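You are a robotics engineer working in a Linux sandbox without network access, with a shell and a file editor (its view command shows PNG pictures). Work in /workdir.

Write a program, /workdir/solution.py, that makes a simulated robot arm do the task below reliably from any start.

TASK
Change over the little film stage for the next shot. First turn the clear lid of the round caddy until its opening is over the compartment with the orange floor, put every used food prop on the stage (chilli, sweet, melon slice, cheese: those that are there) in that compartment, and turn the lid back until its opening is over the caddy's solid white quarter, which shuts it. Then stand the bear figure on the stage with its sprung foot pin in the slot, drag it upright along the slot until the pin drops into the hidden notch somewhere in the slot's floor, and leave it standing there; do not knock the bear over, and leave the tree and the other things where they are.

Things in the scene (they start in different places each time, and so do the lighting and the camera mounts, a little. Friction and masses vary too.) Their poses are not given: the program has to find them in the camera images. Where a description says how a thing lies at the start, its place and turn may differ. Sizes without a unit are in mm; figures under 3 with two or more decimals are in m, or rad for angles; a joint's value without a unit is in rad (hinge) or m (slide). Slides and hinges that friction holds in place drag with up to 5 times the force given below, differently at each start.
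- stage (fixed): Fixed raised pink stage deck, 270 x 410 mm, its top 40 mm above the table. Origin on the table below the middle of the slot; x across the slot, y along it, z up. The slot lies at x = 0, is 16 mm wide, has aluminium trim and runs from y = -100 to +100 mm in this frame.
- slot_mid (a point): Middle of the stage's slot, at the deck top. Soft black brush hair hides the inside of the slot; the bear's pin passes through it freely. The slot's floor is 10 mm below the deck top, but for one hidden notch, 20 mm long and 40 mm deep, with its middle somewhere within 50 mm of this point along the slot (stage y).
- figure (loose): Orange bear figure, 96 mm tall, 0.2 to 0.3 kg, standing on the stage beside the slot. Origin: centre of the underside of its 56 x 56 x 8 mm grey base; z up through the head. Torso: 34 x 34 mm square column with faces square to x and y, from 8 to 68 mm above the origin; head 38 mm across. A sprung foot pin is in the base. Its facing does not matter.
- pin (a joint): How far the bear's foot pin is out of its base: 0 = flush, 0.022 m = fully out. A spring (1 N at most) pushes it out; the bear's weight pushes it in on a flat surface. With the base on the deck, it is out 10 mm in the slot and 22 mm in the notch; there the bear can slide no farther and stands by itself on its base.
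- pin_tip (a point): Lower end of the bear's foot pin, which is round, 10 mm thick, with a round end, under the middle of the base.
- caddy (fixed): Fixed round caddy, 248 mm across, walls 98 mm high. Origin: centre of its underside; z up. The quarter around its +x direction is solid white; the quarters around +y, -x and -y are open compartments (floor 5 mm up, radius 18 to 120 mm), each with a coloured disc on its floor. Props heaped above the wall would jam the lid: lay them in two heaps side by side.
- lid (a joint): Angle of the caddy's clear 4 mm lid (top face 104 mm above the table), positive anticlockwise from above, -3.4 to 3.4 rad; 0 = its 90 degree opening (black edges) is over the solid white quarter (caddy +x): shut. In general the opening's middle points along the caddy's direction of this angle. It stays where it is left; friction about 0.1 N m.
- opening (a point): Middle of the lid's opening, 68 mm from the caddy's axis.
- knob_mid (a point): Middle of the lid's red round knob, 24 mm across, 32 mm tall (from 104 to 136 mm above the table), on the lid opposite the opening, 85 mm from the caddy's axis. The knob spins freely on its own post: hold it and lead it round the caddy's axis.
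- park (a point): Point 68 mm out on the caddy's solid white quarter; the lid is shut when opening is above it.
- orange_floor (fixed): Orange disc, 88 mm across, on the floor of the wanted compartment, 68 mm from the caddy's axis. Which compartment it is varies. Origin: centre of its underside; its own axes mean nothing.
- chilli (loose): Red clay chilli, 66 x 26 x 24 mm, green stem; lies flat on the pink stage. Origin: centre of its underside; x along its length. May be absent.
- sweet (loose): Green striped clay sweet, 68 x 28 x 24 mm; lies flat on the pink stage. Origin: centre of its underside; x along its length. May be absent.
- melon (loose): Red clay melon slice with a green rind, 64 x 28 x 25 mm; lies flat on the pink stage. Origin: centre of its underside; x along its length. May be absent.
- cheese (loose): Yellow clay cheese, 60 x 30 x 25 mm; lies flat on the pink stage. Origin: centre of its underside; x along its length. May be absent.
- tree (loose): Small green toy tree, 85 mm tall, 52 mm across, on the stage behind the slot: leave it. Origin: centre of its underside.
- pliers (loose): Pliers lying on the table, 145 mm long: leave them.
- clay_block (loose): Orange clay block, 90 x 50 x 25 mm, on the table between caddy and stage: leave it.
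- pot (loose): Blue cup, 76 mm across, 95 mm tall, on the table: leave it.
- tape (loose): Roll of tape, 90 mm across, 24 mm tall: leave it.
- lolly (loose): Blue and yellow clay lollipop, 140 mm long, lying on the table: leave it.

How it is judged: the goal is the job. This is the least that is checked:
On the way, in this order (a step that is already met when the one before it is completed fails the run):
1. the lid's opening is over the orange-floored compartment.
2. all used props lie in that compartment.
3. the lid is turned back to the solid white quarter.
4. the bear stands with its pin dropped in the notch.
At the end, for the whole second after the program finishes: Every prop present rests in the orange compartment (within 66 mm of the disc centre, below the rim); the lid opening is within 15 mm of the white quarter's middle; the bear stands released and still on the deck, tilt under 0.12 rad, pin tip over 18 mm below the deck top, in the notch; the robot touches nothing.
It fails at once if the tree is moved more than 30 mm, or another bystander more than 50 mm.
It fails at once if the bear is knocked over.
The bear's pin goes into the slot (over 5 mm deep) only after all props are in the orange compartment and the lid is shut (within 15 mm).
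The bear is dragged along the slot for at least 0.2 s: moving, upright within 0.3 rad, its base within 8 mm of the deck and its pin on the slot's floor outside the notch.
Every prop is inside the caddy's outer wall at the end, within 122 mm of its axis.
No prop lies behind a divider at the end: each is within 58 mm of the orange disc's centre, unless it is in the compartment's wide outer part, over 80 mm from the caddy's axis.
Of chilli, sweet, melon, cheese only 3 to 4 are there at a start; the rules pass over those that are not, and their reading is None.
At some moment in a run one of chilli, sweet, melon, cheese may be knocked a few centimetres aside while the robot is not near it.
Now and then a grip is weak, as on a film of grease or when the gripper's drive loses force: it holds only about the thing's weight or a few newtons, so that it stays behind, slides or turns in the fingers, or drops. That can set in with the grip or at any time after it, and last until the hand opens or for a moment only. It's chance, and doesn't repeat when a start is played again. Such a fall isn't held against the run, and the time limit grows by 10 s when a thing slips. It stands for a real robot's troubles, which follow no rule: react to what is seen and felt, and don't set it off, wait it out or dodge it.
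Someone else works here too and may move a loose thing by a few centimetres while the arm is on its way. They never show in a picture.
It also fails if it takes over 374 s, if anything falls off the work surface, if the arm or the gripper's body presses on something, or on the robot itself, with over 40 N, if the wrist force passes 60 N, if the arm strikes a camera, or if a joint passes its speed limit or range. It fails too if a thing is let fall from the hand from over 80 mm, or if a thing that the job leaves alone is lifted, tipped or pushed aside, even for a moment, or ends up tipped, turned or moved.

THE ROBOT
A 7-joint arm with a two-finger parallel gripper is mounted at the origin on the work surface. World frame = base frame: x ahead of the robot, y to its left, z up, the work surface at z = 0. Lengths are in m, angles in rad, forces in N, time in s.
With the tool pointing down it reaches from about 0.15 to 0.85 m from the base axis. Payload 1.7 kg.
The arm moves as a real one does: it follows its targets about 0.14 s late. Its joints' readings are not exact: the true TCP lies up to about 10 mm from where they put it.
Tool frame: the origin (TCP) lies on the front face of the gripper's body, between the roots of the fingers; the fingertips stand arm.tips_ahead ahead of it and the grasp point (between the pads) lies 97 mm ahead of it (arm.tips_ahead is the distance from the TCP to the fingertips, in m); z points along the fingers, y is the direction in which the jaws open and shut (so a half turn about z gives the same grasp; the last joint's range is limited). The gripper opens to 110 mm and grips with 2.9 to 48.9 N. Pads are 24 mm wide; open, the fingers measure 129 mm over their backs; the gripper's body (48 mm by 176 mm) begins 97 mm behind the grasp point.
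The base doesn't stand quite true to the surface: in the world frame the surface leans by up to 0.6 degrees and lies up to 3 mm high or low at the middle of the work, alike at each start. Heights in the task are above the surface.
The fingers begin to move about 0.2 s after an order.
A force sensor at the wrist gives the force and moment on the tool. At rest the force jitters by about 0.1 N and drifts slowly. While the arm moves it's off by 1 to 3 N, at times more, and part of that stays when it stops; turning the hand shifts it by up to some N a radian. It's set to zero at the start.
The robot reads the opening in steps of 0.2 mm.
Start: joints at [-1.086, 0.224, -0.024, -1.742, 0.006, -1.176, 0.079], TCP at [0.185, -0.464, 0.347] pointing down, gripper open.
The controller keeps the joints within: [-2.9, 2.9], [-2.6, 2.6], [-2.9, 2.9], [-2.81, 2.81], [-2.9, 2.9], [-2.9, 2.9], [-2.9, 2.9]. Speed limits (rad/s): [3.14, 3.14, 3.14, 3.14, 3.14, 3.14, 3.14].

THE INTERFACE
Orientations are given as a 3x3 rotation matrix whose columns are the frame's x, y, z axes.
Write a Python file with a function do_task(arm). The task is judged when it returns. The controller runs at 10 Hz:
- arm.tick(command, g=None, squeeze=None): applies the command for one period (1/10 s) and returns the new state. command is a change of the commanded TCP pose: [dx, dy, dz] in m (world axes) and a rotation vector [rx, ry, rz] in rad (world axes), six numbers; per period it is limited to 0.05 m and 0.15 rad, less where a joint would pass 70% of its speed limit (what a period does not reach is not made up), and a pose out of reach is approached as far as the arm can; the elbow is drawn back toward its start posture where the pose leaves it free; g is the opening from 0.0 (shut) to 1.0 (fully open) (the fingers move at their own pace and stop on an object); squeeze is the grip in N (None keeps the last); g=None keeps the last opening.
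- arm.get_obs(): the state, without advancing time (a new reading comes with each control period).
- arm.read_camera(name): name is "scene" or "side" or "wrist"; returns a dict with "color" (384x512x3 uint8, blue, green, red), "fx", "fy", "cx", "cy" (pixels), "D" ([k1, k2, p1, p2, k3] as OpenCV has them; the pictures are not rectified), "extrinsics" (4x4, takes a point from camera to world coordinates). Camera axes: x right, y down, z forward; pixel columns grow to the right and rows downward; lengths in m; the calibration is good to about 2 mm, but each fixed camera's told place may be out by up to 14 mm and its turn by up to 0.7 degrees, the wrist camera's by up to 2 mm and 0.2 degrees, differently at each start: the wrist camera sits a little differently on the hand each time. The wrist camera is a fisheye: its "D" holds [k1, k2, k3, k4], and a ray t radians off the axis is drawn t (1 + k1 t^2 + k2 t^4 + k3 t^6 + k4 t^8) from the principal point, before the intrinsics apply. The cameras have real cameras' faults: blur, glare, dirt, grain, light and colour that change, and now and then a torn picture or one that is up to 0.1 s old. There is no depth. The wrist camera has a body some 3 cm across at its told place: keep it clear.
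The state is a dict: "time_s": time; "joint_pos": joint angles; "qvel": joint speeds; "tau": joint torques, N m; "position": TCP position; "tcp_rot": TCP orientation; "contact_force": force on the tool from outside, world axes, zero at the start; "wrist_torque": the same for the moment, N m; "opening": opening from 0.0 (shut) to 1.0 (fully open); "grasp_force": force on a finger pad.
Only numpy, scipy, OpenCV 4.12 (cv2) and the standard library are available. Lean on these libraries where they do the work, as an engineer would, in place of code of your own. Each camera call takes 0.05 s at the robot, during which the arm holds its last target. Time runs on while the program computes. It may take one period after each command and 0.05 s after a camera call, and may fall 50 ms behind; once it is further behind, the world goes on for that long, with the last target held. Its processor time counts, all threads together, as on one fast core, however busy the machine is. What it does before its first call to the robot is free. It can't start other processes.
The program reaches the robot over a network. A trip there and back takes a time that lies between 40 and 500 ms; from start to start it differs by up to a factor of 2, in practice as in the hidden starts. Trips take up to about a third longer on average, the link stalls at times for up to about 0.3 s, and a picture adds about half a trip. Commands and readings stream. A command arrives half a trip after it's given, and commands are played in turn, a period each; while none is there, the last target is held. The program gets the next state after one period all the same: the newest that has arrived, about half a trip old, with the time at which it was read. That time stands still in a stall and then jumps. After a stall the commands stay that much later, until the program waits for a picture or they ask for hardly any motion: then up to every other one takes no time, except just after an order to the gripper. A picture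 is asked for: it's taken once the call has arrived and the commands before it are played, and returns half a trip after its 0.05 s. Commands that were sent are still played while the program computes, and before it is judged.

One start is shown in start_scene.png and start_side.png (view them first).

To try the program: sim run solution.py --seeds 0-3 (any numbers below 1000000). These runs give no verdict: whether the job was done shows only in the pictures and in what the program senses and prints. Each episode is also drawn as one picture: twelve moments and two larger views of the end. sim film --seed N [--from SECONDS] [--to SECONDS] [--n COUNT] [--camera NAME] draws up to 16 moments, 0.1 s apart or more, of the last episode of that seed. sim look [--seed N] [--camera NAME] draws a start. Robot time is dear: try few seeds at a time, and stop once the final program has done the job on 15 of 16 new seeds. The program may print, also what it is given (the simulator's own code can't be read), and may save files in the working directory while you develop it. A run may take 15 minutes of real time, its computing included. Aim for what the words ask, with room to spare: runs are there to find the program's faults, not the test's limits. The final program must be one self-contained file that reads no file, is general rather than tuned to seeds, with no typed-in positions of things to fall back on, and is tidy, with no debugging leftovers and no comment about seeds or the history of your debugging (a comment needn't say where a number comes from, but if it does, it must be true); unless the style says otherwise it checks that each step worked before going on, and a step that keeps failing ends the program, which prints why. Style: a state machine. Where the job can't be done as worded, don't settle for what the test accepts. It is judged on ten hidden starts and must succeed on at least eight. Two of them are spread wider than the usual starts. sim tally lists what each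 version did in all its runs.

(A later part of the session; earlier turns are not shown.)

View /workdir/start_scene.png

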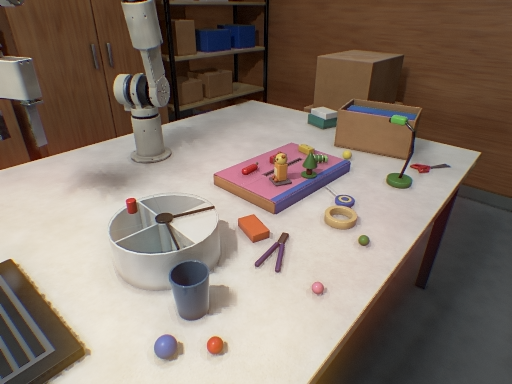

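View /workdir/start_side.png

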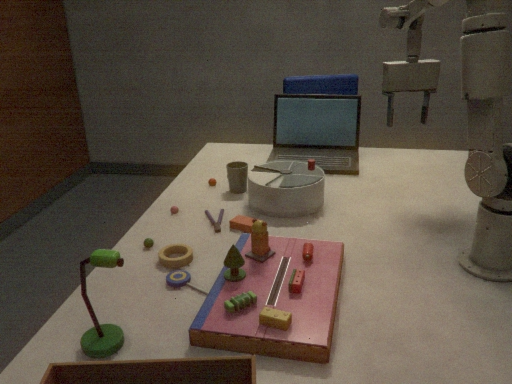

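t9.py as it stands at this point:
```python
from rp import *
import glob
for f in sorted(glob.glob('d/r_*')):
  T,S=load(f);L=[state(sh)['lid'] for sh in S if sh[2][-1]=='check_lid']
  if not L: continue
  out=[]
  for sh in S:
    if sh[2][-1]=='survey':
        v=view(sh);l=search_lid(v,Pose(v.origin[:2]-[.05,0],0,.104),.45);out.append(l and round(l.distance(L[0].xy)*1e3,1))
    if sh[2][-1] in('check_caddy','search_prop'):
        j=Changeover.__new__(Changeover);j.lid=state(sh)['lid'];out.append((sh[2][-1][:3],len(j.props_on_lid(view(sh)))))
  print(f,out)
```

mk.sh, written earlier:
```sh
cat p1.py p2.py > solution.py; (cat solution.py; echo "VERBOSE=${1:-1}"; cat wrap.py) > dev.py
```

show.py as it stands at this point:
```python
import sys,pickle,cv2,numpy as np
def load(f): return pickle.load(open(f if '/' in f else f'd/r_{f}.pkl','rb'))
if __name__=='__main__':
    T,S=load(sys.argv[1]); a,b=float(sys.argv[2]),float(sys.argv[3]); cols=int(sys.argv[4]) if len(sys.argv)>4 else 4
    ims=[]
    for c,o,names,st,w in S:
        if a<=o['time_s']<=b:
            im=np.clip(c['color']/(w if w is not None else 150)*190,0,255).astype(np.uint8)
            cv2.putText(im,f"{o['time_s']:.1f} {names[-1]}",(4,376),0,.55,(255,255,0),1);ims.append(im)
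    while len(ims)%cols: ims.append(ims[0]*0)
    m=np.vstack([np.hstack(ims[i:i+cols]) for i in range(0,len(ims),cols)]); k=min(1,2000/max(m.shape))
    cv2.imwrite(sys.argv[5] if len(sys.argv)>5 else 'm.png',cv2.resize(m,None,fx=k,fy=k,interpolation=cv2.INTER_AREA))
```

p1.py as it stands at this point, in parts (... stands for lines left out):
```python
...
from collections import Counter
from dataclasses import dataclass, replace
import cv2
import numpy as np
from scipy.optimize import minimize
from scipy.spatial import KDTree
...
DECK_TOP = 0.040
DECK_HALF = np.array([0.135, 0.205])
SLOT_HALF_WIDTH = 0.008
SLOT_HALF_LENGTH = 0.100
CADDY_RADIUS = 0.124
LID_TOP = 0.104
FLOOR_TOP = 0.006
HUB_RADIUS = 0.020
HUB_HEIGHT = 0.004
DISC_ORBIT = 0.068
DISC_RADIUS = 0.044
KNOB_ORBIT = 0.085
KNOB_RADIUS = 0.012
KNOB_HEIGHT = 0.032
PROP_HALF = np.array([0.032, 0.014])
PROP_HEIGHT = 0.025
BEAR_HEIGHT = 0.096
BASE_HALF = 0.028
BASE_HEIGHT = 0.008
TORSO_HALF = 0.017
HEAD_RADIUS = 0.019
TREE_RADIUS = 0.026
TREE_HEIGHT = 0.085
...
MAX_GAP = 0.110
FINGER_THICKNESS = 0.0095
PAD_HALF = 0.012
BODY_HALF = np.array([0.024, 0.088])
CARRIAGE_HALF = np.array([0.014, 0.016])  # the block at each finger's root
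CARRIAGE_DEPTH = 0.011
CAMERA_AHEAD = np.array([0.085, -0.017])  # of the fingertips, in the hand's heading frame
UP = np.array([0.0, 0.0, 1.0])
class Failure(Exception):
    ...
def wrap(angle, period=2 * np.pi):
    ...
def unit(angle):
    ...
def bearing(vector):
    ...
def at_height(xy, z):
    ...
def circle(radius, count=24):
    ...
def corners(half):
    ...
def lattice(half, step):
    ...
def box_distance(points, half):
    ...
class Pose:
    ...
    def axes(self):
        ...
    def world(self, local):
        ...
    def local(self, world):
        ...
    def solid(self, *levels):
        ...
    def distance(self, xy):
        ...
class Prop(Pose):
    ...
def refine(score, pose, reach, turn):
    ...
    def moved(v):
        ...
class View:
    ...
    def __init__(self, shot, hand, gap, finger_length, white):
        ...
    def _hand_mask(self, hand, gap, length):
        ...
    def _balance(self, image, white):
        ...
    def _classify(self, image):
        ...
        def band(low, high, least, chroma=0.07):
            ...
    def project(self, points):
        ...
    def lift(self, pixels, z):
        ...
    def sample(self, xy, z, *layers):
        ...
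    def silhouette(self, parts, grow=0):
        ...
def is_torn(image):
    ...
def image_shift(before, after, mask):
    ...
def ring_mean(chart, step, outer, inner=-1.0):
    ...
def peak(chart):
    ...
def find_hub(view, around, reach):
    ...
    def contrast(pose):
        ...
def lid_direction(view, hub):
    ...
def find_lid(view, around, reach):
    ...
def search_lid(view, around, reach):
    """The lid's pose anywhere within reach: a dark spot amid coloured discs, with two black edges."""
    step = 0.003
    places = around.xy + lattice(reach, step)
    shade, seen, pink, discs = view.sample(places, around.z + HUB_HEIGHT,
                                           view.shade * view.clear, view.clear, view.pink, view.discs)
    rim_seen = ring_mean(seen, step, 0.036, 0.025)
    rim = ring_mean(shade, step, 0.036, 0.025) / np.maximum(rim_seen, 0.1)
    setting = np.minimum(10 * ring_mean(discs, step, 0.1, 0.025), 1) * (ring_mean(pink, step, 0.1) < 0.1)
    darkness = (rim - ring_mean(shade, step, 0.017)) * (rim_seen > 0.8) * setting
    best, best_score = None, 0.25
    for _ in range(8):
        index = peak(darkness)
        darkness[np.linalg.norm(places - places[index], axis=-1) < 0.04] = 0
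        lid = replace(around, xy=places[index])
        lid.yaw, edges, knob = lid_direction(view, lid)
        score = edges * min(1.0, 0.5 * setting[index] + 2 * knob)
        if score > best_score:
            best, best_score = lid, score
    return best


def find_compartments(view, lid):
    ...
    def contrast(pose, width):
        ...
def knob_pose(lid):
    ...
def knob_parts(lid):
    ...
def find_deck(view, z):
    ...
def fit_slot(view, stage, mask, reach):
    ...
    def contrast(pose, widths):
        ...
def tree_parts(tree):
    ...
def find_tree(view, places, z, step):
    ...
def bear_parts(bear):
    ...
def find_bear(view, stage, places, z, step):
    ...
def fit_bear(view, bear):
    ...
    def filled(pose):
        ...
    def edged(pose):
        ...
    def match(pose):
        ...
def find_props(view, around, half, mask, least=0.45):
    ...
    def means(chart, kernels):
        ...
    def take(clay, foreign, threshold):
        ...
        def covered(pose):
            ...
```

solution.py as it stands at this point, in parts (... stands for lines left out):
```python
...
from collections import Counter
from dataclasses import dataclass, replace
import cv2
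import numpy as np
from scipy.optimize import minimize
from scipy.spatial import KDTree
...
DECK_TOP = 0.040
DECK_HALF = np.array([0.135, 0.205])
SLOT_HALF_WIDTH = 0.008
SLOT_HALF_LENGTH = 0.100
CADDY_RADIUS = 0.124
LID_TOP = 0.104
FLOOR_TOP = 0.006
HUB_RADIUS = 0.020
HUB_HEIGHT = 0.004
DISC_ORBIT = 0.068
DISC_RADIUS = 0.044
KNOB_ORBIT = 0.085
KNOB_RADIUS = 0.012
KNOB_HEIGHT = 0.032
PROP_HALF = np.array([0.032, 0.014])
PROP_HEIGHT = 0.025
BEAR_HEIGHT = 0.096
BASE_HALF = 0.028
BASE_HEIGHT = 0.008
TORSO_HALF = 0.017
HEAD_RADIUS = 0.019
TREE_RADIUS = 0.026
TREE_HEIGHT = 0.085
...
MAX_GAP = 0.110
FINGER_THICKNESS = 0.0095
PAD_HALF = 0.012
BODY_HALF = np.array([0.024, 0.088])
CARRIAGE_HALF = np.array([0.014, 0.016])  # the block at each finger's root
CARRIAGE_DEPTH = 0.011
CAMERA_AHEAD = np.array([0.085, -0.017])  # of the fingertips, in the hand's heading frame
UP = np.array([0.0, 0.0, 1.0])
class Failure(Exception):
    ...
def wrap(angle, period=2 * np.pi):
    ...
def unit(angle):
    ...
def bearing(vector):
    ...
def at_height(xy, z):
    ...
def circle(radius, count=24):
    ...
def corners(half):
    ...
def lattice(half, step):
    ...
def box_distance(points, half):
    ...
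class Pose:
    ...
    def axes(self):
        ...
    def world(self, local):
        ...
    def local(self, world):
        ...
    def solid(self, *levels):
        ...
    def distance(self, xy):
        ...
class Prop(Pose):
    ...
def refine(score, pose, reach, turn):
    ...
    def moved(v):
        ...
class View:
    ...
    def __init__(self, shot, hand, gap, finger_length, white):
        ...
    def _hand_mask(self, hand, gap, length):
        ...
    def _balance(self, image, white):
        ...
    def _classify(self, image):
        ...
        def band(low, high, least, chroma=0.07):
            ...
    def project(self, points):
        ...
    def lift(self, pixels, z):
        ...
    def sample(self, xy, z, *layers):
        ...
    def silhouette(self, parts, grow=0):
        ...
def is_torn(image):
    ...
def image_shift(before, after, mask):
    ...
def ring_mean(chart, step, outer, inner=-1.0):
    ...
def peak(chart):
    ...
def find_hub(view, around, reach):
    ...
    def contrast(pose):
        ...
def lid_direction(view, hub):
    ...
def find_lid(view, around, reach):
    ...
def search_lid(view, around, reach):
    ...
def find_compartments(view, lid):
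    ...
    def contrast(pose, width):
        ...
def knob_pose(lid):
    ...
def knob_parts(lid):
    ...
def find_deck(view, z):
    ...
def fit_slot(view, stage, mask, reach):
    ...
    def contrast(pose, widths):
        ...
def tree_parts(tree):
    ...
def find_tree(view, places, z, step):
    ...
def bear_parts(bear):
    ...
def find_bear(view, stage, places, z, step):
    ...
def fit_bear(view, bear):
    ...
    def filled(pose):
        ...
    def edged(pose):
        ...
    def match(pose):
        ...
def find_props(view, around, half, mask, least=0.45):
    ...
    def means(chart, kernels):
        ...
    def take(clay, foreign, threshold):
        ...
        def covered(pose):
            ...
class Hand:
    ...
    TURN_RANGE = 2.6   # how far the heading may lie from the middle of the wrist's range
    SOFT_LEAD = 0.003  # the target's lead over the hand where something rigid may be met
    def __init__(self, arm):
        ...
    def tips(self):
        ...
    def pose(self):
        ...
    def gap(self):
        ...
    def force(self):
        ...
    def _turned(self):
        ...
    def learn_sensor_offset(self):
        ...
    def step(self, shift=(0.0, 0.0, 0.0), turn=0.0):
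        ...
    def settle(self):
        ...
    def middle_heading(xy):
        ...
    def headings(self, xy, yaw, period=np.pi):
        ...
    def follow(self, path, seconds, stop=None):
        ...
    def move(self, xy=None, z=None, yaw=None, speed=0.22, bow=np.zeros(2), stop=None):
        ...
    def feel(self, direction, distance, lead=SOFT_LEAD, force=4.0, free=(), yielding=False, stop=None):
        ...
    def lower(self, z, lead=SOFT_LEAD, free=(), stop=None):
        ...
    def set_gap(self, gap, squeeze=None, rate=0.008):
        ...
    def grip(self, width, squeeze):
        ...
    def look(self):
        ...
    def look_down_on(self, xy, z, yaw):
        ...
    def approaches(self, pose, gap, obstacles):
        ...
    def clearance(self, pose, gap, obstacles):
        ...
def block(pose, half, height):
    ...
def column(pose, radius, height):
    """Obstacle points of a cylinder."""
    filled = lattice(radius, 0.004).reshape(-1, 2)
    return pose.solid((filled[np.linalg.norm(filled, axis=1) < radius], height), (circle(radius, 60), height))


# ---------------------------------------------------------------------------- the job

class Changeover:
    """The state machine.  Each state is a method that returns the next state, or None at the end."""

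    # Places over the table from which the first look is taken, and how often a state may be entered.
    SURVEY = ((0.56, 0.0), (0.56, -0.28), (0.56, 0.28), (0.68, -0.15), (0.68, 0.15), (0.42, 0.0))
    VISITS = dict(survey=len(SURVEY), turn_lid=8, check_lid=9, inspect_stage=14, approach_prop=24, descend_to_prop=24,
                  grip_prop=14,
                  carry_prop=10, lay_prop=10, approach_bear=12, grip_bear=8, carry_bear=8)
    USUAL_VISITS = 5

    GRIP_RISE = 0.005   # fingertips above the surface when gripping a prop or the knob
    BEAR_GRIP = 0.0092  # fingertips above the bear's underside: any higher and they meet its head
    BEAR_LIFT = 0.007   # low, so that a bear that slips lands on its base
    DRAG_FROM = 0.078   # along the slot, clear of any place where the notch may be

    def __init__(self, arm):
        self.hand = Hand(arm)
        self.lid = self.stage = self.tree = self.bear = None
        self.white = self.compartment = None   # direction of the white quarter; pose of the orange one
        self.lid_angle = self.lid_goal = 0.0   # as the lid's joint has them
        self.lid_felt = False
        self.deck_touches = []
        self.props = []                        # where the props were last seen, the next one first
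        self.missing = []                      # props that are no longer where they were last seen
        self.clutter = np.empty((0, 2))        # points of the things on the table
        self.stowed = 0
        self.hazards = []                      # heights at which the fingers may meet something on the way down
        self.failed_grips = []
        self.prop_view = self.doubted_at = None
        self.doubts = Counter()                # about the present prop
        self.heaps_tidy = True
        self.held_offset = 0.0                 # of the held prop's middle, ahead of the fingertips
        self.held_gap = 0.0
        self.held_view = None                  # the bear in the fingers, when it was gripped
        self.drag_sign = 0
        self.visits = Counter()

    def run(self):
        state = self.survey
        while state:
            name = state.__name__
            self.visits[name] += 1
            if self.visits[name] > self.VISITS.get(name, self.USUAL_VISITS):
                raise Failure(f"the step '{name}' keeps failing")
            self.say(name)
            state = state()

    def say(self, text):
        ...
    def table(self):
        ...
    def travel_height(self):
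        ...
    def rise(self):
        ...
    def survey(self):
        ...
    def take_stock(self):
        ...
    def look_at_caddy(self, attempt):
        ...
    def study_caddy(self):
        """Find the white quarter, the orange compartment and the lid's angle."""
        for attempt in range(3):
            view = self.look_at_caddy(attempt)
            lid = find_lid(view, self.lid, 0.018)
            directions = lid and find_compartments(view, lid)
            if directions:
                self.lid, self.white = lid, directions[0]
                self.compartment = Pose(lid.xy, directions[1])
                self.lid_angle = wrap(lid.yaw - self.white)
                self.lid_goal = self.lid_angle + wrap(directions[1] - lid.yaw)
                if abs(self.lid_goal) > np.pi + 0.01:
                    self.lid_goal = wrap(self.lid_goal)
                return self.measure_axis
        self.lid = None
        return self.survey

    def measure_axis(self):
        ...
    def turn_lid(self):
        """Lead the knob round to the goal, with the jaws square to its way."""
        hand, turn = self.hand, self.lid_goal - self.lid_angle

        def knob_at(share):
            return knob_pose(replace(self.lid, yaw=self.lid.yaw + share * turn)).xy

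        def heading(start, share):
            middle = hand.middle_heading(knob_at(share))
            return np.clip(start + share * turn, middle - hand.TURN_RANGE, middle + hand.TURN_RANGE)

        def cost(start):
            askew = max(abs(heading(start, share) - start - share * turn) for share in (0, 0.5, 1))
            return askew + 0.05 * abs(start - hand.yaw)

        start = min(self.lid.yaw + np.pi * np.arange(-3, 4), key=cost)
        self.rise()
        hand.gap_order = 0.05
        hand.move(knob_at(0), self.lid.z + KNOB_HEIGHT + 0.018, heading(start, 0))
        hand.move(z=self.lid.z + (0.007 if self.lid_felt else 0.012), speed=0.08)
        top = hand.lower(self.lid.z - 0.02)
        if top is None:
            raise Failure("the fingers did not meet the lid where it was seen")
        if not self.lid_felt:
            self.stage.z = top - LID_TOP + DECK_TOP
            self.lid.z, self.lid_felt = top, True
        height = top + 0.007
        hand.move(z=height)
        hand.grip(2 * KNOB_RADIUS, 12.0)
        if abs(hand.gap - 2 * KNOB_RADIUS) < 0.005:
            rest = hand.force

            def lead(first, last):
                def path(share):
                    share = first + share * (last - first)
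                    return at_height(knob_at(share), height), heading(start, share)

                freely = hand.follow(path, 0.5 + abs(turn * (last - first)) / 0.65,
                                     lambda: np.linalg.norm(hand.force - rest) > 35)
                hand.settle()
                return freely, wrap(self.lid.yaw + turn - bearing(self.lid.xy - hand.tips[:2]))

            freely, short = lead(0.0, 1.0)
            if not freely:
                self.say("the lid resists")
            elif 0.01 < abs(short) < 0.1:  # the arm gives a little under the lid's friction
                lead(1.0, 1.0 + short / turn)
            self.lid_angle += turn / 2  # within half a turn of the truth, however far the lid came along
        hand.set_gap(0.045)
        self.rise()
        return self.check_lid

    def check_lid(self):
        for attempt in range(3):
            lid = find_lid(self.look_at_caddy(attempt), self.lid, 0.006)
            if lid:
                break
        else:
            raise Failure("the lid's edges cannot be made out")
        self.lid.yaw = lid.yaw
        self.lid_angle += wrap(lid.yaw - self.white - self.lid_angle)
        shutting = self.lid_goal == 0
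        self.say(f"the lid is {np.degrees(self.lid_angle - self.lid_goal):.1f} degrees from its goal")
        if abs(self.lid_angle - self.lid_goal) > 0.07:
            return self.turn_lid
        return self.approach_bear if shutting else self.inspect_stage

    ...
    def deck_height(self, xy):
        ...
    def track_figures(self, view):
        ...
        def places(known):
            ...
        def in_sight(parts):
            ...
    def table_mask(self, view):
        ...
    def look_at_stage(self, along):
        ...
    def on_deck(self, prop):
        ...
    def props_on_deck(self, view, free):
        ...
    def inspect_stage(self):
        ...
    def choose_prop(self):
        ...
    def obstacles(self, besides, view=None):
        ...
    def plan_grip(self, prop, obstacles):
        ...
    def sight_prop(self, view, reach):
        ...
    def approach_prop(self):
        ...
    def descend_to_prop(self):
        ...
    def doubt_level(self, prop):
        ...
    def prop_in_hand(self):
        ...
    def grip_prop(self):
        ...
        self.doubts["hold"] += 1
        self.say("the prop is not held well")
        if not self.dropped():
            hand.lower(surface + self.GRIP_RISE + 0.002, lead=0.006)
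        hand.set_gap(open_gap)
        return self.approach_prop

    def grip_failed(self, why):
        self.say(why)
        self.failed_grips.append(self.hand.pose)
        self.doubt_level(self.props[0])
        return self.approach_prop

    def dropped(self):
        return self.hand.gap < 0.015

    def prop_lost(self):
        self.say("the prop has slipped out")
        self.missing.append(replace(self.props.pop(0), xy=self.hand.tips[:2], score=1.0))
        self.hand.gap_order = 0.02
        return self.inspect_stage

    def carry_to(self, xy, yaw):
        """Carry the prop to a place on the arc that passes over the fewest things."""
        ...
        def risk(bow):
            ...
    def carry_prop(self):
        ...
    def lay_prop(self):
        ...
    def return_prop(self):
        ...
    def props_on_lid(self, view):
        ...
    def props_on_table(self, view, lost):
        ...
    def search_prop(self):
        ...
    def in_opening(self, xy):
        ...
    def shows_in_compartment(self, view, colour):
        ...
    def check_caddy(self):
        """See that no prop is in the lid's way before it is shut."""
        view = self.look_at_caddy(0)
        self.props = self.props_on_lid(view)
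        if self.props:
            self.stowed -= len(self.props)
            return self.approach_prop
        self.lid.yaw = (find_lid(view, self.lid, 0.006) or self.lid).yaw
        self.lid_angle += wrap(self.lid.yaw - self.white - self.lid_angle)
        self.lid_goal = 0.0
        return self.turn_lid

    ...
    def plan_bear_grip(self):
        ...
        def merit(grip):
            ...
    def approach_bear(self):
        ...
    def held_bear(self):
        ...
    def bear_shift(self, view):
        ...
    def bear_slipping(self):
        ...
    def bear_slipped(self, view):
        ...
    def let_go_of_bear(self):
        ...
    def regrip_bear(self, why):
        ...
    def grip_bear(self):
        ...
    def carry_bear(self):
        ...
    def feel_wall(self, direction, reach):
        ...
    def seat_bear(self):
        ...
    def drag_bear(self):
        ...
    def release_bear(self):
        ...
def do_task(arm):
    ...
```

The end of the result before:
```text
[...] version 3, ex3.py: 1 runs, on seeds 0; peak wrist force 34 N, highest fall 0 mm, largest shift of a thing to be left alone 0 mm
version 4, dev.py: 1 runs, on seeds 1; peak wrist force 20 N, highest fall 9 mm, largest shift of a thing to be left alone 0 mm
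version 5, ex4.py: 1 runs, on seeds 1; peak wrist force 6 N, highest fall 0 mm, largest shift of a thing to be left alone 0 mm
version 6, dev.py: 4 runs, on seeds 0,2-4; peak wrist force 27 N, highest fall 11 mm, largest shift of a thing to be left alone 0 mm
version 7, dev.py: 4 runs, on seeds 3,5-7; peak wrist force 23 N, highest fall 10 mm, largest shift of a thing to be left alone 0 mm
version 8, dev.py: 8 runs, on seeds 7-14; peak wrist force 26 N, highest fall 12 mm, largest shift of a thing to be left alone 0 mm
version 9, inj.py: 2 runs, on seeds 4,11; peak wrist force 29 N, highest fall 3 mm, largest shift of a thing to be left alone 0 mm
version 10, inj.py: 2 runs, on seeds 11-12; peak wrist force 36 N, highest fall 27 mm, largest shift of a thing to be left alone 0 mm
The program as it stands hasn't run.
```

```bash
cd /workdir && python3 t9.py; cat rp.py; sed -n '/^def _hook/,$p' inj_old.py; cat ed.py; nproc
```

```text
d/r_218283221.pkl [11.2, ('che', 0)]
d/r_219014897.pkl [5.8, ('che', 0)]
d/r_219050897.pkl [2.9, ('che', 0)]
d/r_219059491.pkl [7.5, ('che', 0)]
d/r_219157032.pkl [4.8, ('che', 0)]
d/r_219713325.pkl [3.5, ('che', 0)]
d/r_219726660.pkl [2.7, ('che', 0)]
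d/r_219777253.pkl [2.9, ('sea', 0), ('che', 0)]
d/r_220152547.pkl [4.0, ('che', 0)]
d/r_220158352.pkl [None, None, ('sea', 0), ('che', 0)]
d/r_220167939.pkl [5.0, ('che', 0)]
d/r_220194008.pkl [4.2, ('che', 0)]
d/r_220513052.pkl [1.7, ('che', 0)]
d/r_220533036.pkl [None, 1.5, ('che', 0)]
d/r_220577648.pkl [None, ('che', 0)]
d/r_220601257.pkl [1.9, ('sea', 0), ('che', 0)]
d/r_221434568.pkl [1.4, ('sea', 0), ('sea', 0)]
d/r_221648080.pkl [5.6, ('sea', 1), ('sea', 0), ('che', 0)]
d/r_222181003.pkl [None, 1.5, ('sea', 0)]
d/r_222212099.pkl [1.5, ('sea', 0), ('sea', 0), ('sea', 0)]
import importlib,numpy as np,cv2,solution as s
from solution import *
from show import load
def view(shot):
    c,o,n,st,w=shot;R=o['tcp_rot']
    return View(c,Pose(o['position'][:2],np.arctan2(R[1,0],R[0,0]),o['position'][2]-.1087),o['opening']*.11,.1087,w)
def state(shot):
    st=shot[3];return {k:([Prop(**p) for p in v] if k=='props' else (Prop if 'colour' in v else Pose)(**v) if isinstance(v,dict) else v) for k,v in st.items()}
def _hook(j):
    """Test harness: misplace props and weaken the bear grip, by the first digit of the lid's place."""
    h=j.hand; C=Changeover; n=Counter(); orig=j.carry_prop
    def put(xy,z,yaw,lost):
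        y=h.headings(xy,yaw)[0]; j.carry_to(xy,y); h.move(z=z+.05+(.06 if z<.03 and j.lid.distance(xy)<.2 else 0))
        h.lower(z+.008,lead=.005); h.set_gap(h.gap+.004); j.rise()
        h.move(xy+lost); print('INJECT put',xy,z); return j.prop_lost()
    def carry_prop():
        n['c']+=1; mode=j.mode; table=j.stage.z-DECK_TOP
        if mode==0:
            if n['c']==1: return put(j.lid.world([0,.06]),j.lid.z,j.lid.yaw+.5,np.array([.02,.02]))
            if n['c']==3: return put(j.stage.world([-DECK_HALF[0]-.031,-.1]),table,j.stage.yaw+np.pi/2,np.array([.03,.03]))
        if mode==1:
            if n['c']==1: return put(j.lid.xy+.156*unit(bearing(-j.lid.xy)-.3),table,bearing(-j.lid.xy)-.3+np.pi/2,np.array([.06,.0]))
            if n['c']==3:
                orig(); h.move(z=j.lid.z+.018); h.lower(.085,lead=.012); h.set_gap(h.gap+.012); print('INJECT drop in'); return j.prop_lost()
        return orig()
    j.carry_prop=carry_prop
    sv=j.take_stock
    def take_stock():
        r=sv(); j.mode=int(len(j.props)==4); print('mode',j.mode); return r
    j.take_stock=take_stock
    tick=h.arm.tick
    def weak(c,g=None,squeeze=None):
        st='drag_bear' if getattr(j,'mode',0) else 'carry_bear'
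        if j.visits[st]>=1:
            n['t']+=1
            if n['t']>25 and not n['open']:
                squeeze=2.9
                if g>.3: n['open']=1
        return tick(c,g=g,squeeze=squeeze)
    h.arm.tick=weak
class Ed:
    def __init__(s,f): s.f=f; s.s=open(f).read()
    def span(s,a,b,new):
        i=s.s.index(a); j=s.s.index(b,i+1); s.s=s.s[:i]+new+s.s[j:]
    def sub(s,a,b):
        assert s.s.count(a)==1,(s.s.count(a),a); s.s=s.s.replace(a,b)
    def save(s): open(s.f,'w').write(s.s)
4
```

```bash
cd /workdir && cat > t10.py <<'E'
from rp import *
ims=[]
for f in ['220158352','220533036','220577648','222181003']:
  T,S=load(f'd/r_{f}.pkl');L=[state(sh)['lid'] for sh in S if sh[2][-1]=='check_lid']
  for sh in S:
    if sh[2][-1]=='survey':
        v=view(sh); lid=replace(L[0],z=.104)
        h=find_hub(v,lid,.01)
        print(f,v.origin.round(2),L[0].xy.round(3),h and h.xy.round(3),[round(float(x),2) for x in lid_direction(v,h or lid)])
        step=.003;places=lid.xy+lattice(.15,step)
        shade, seen, pink, discs = v.sample(places, .108, v.shade * v.clear, v.clear, v.pink, v.discs)
        print('   seen',ring_mean(seen,step,.036,.025)[50,50],'discs',ring_mean(discs,step,.1,.025)[50,50],'pink',ring_mean(pink,step,.1)[50,50])
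        ims.append(sh[0]['color'])
while len(ims)%3: ims.append(ims[0]*0)
cv2.imwrite('m.png',np.vstack([np.hstack(ims[i:i+3]) for i in range(0,len(ims),3)]))
E
python3 t10.py
```

View /workdir/m.png

```text
220158352 [ 0.56 -0.    0.6 ] [ 0.455 -0.336] [ 0.453 -0.332] [0.23, 0.4, 0.17]
   seen 1.0 discs 0.042228002 pink 0.0037109377
220158352 [ 0.56 -0.    0.6 ] [ 0.455 -0.336] [ 0.454 -0.331] [0.23, 0.41, 0.25]
   seen 1.0 discs 0.041971672 pink 0.0043119206
220533036 [ 0.56 -0.    0.6 ] [ 0.593 -0.244] None [0.62, 0.32, 0.6]
   seen 1.0 discs 0.13711306 pink 0.003990393
220533036 [ 0.56 -0.28  0.6 ] [ 0.593 -0.244] [ 0.595 -0.242] [0.61, 0.64, 1.0]
   seen 1.0 discs 0.33113232 pink 0.0012621479
220577648 [ 0.56 -0.    0.6 ] [ 0.451 -0.373] [ 0.45  -0.368] [-1.56, 0.44, 1.0]
   seen 1.0 discs 0.02387969 pink 0.010629347
222181003 [ 0.56 -0.    0.6 ] [ 0.593 -0.244] None [0.62, 0.32, 0.6]
   seen 1.0 discs 0.13701315 pink 0.0039954083
222181003 [ 0.56 -0.28  0.6 ] [ 0.593 -0.244] [ 0.595 -0.242] [0.61, 0.64, 1.0]
   seen 1.0 discs 0.33525684 pink 0.0011537648
```

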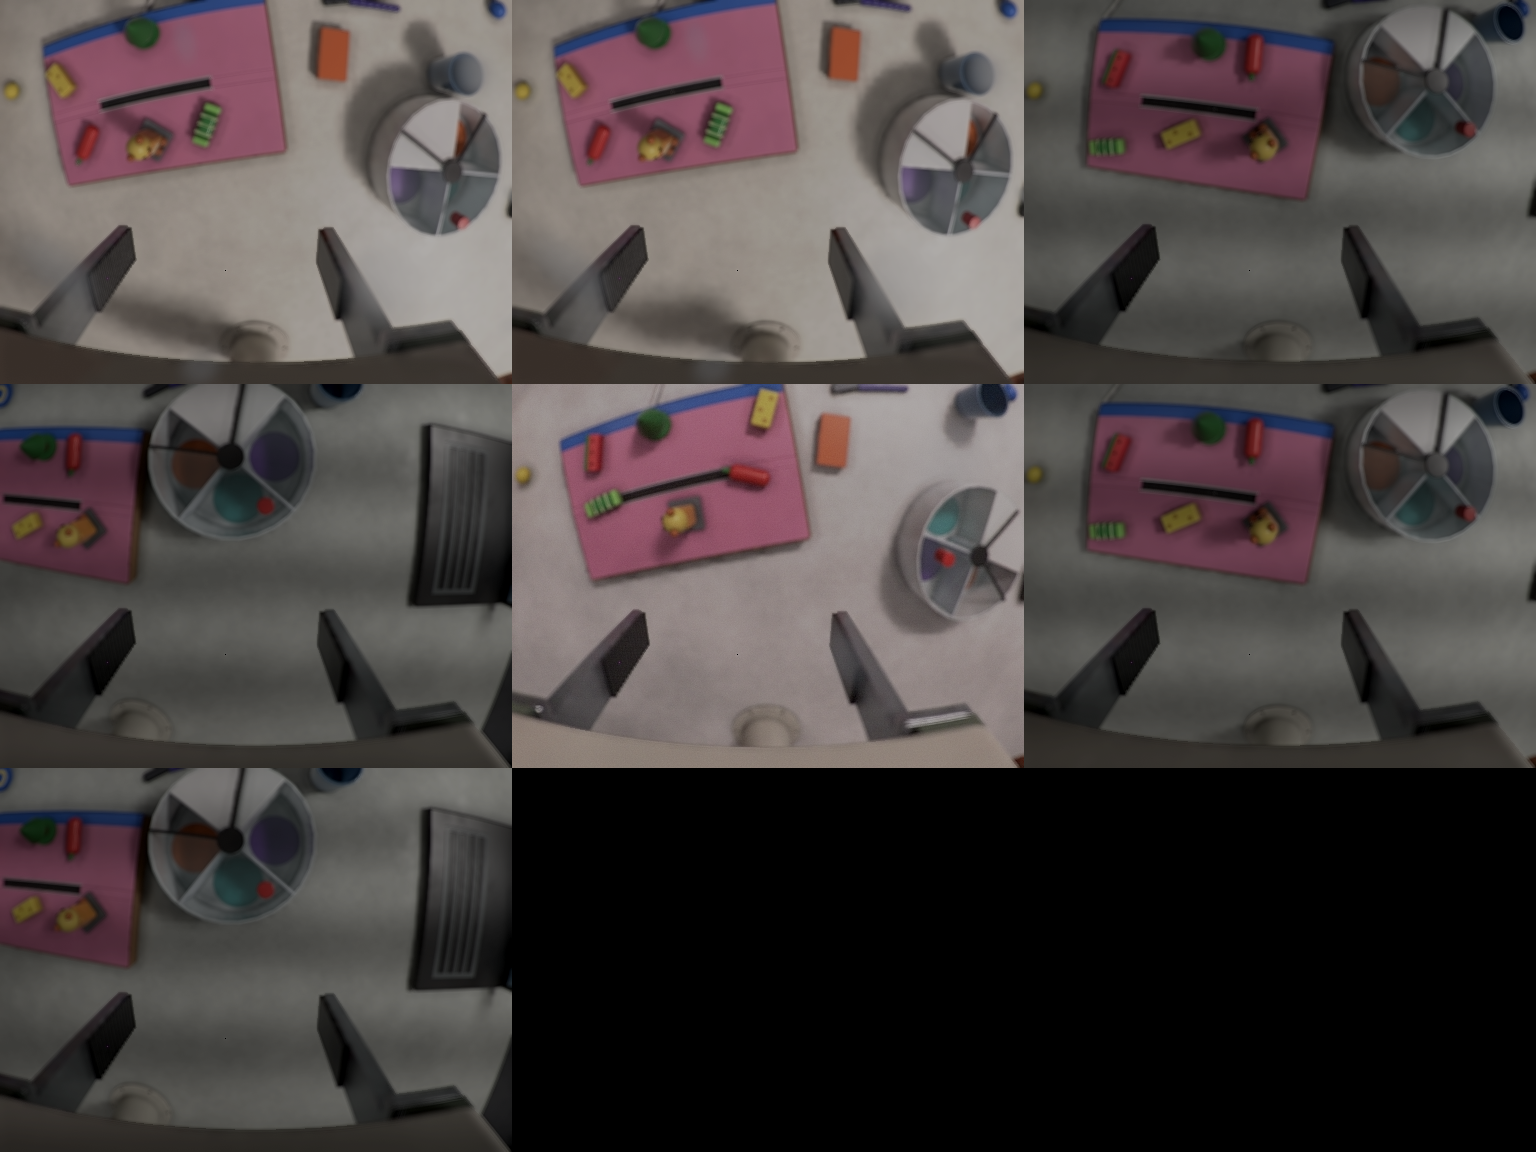

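```bash
cd /workdir && cat > e.py <<'E'
from ed import Ed
e=Ed('p1.py')
e.sub("np.minimum(10 * ring_mean(discs","np.minimum(20 * ring_mean(discs")
e.save()
e=Ed('p2.py')
e.span("    VISITS = dict(","    USUAL_VISITS","""    VISITS = dict(survey=len(SURVEY), turn_lid=8, check_lid=9, inspect_stage=14, approach_prop=24,
                  descend_to_prop=24, grip_prop=14, carry_prop=10, lay_prop=10,
                  approach_bear=12, grip_bear=8, carry_bear=8)
""")
e.sub("when gripping a prop or the knob","when gripping a prop")
e.sub("    BEAR_GRIP = 0.0092 ","    KNOB_GRIP = 0.007   # fingertips above the lid when gripping the knob\n    BEAR_GRIP = 0.0092 ")
e.sub("height = top + 0.007","height = top + self.KNOB_GRIP")
e.sub("        self.white = self.compartment = None   # direction of the white quarter; pose of the orange one","        self.park = self.compartment = None    # direction of the white quarter; pose of the orange one")
e.sub("self.lid, self.white = lid","self.lid, self.park = lid")
e.sub("wrap(lid.yaw - self.white)","wrap(lid.yaw - self.park)")
e.sub("wrap(lid.yaw - self.white - ","wrap(lid.yaw - self.park - ")
e.sub("wrap(self.lid.yaw - self.white - ","wrap(self.lid.yaw - self.park - ")
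e.sub("        self.lid_felt = False\n","        self.lid_felt = self.shutting = False\n")
e.sub("        shutting = self.lid_goal == 0\n","")
e.sub("if shutting else","if self.shutting else")
e.sub("        self.lid_goal = 0.0\n        return","        self.lid_goal, self.shutting = 0.0, True\n        return")
e.sub("    def check_lid(self):\n",'    def check_lid(self):\n        """See where the opening has got to, and turn again if that is not the goal."""\n')
e.sub("    def prop_lost(self):\n",'    def prop_lost(self):\n        """Note where the prop left the hand, and go to look for it."""\n')
e.sub("    def grip_failed(self, why):\n",'    def grip_failed(self, why):\n        """Note a grip that came to nothing, so that the next one is planned differently."""\n')
e.save()
E
python3 e.py && sh mk.sh && python3 t9.py && grep -n "white" p2.py; cat wrap.py
```

```text
d/r_218283221.pkl [11.2, ('che', 0)]
d/r_219014897.pkl [5.8, ('che', 0)]
d/r_219050897.pkl [2.9, ('che', 0)]
d/r_219059491.pkl [4.6, ('che', 0)]
d/r_219157032.pkl [4.8, ('che', 0)]
d/r_219713325.pkl [3.5, ('che', 0)]
d/r_219726660.pkl [2.7, ('che', 0)]
d/r_219777253.pkl [2.9, ('sea', 0), ('che', 0)]
d/r_220152547.pkl [4.0, ('che', 0)]
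d/r_220158352.pkl [None, None, ('sea', 0), ('che', 0)]
d/r_220167939.pkl [2.1, ('che', 0)]
d/r_220194008.pkl [4.2, ('che', 0)]
d/r_220513052.pkl [1.7, ('che', 0)]
d/r_220533036.pkl [None, 1.5, ('che', 0)]
d/r_220577648.pkl [None, ('che', 0)]
d/r_220601257.pkl [1.9, ('sea', 0), ('che', 0)]
d/r_221434568.pkl [1.4, ('sea', 0), ('sea', 0)]
d/r_221648080.pkl [5.6, ('sea', 1), ('sea', 0), ('che', 0)]
d/r_222181003.pkl [None, 1.5, ('sea', 0)]
d/r_222212099.pkl [1.5, ('sea', 0), ('sea', 0), ('sea', 0)]
18:        self.white = None
153:        view = View(shot, self.pose, self.gap, self.arm.tips_ahead, self.white)
154:        self.white = view.white
212:        self.park = self.compartment = None    # direction of the white quarter; pose of the orange one
284:        """Find the white quarter, the orange compartment and the lid's angle."""


import pickle as _pk, time as _tm, traceback as _tb, sys as _sys
_do = do_task
class _Rec:
    def __init__(s, arm):
        s.a=arm; s.tips_ahead=arm.tips_ahead; s.ticks=[]; s.shots=[]; s.job=None
    def get_obs(s): return s.a.get_obs()
    def tick(s,c,g=None,squeeze=None):
        o=s.a.tick(c,g=g,squeeze=squeeze); s.ticks.append((o,np.array(c),g,s.job.hand.target+c[:3],s.job.hand.force)); return o
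    def read_camera(s,n):
        c=s.a.read_camera(n); j=s.job; import copy
        f=_sys._getframe(1); names=[]
        while f and f.f_code.co_name!='run': names.append(f.f_code.co_name); f=f.f_back
        s.shots.append((c,s.a.get_obs(),names,copy.deepcopy({k:(dict(vars(v)) if isinstance(v,Pose) else [dict(vars(p)) for p in v] if k=='props' else v) for k,v in vars(j).items() if k in('lid','stage','tree','bear','props','held','compartment','white','deck_touches')}),j.hand.white))
        return c
def do_task(arm):
    r=_Rec(arm); job=r.job=Changeover(r)
    def spy(cls,name,fmt):
        f=getattr(cls,name)
        def g(*a,**k):
            v=f(*a,**k); print('           .',name,fmt(v,a)); return v
        setattr(cls,name,g)
    mm=lambda x: None if x is None else np.round(np.asarray(x)*1000,1)
    if VERBOSE:
        spy(Hand,'feel',lambda v,a:f'{np.round(a[1],1)+0} {mm(v)}')
        spy(Hand,'grip',lambda v,a:f"{mm(a[0].gap)} {a[0].state['grasp_force']:.1f}")
        spy(Changeover,'prop_in_hand',lambda v,a:mm(v))
        spy(Changeover,'bear_shift',lambda v,a:v)
    try:
        globals().get('_hook',lambda j:None)(job)
        job.run()
    except Failure as e: job.say(f'stopped: {e}')
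    except Exception: _tb.print_exc(file=_sys.stdout)
    finally:
        n='d/r_%d.pkl'%(_tm.time()*1000%1e9); _pk.dump((r.ticks,r.shots),open(n,'wb')); print(n)
```

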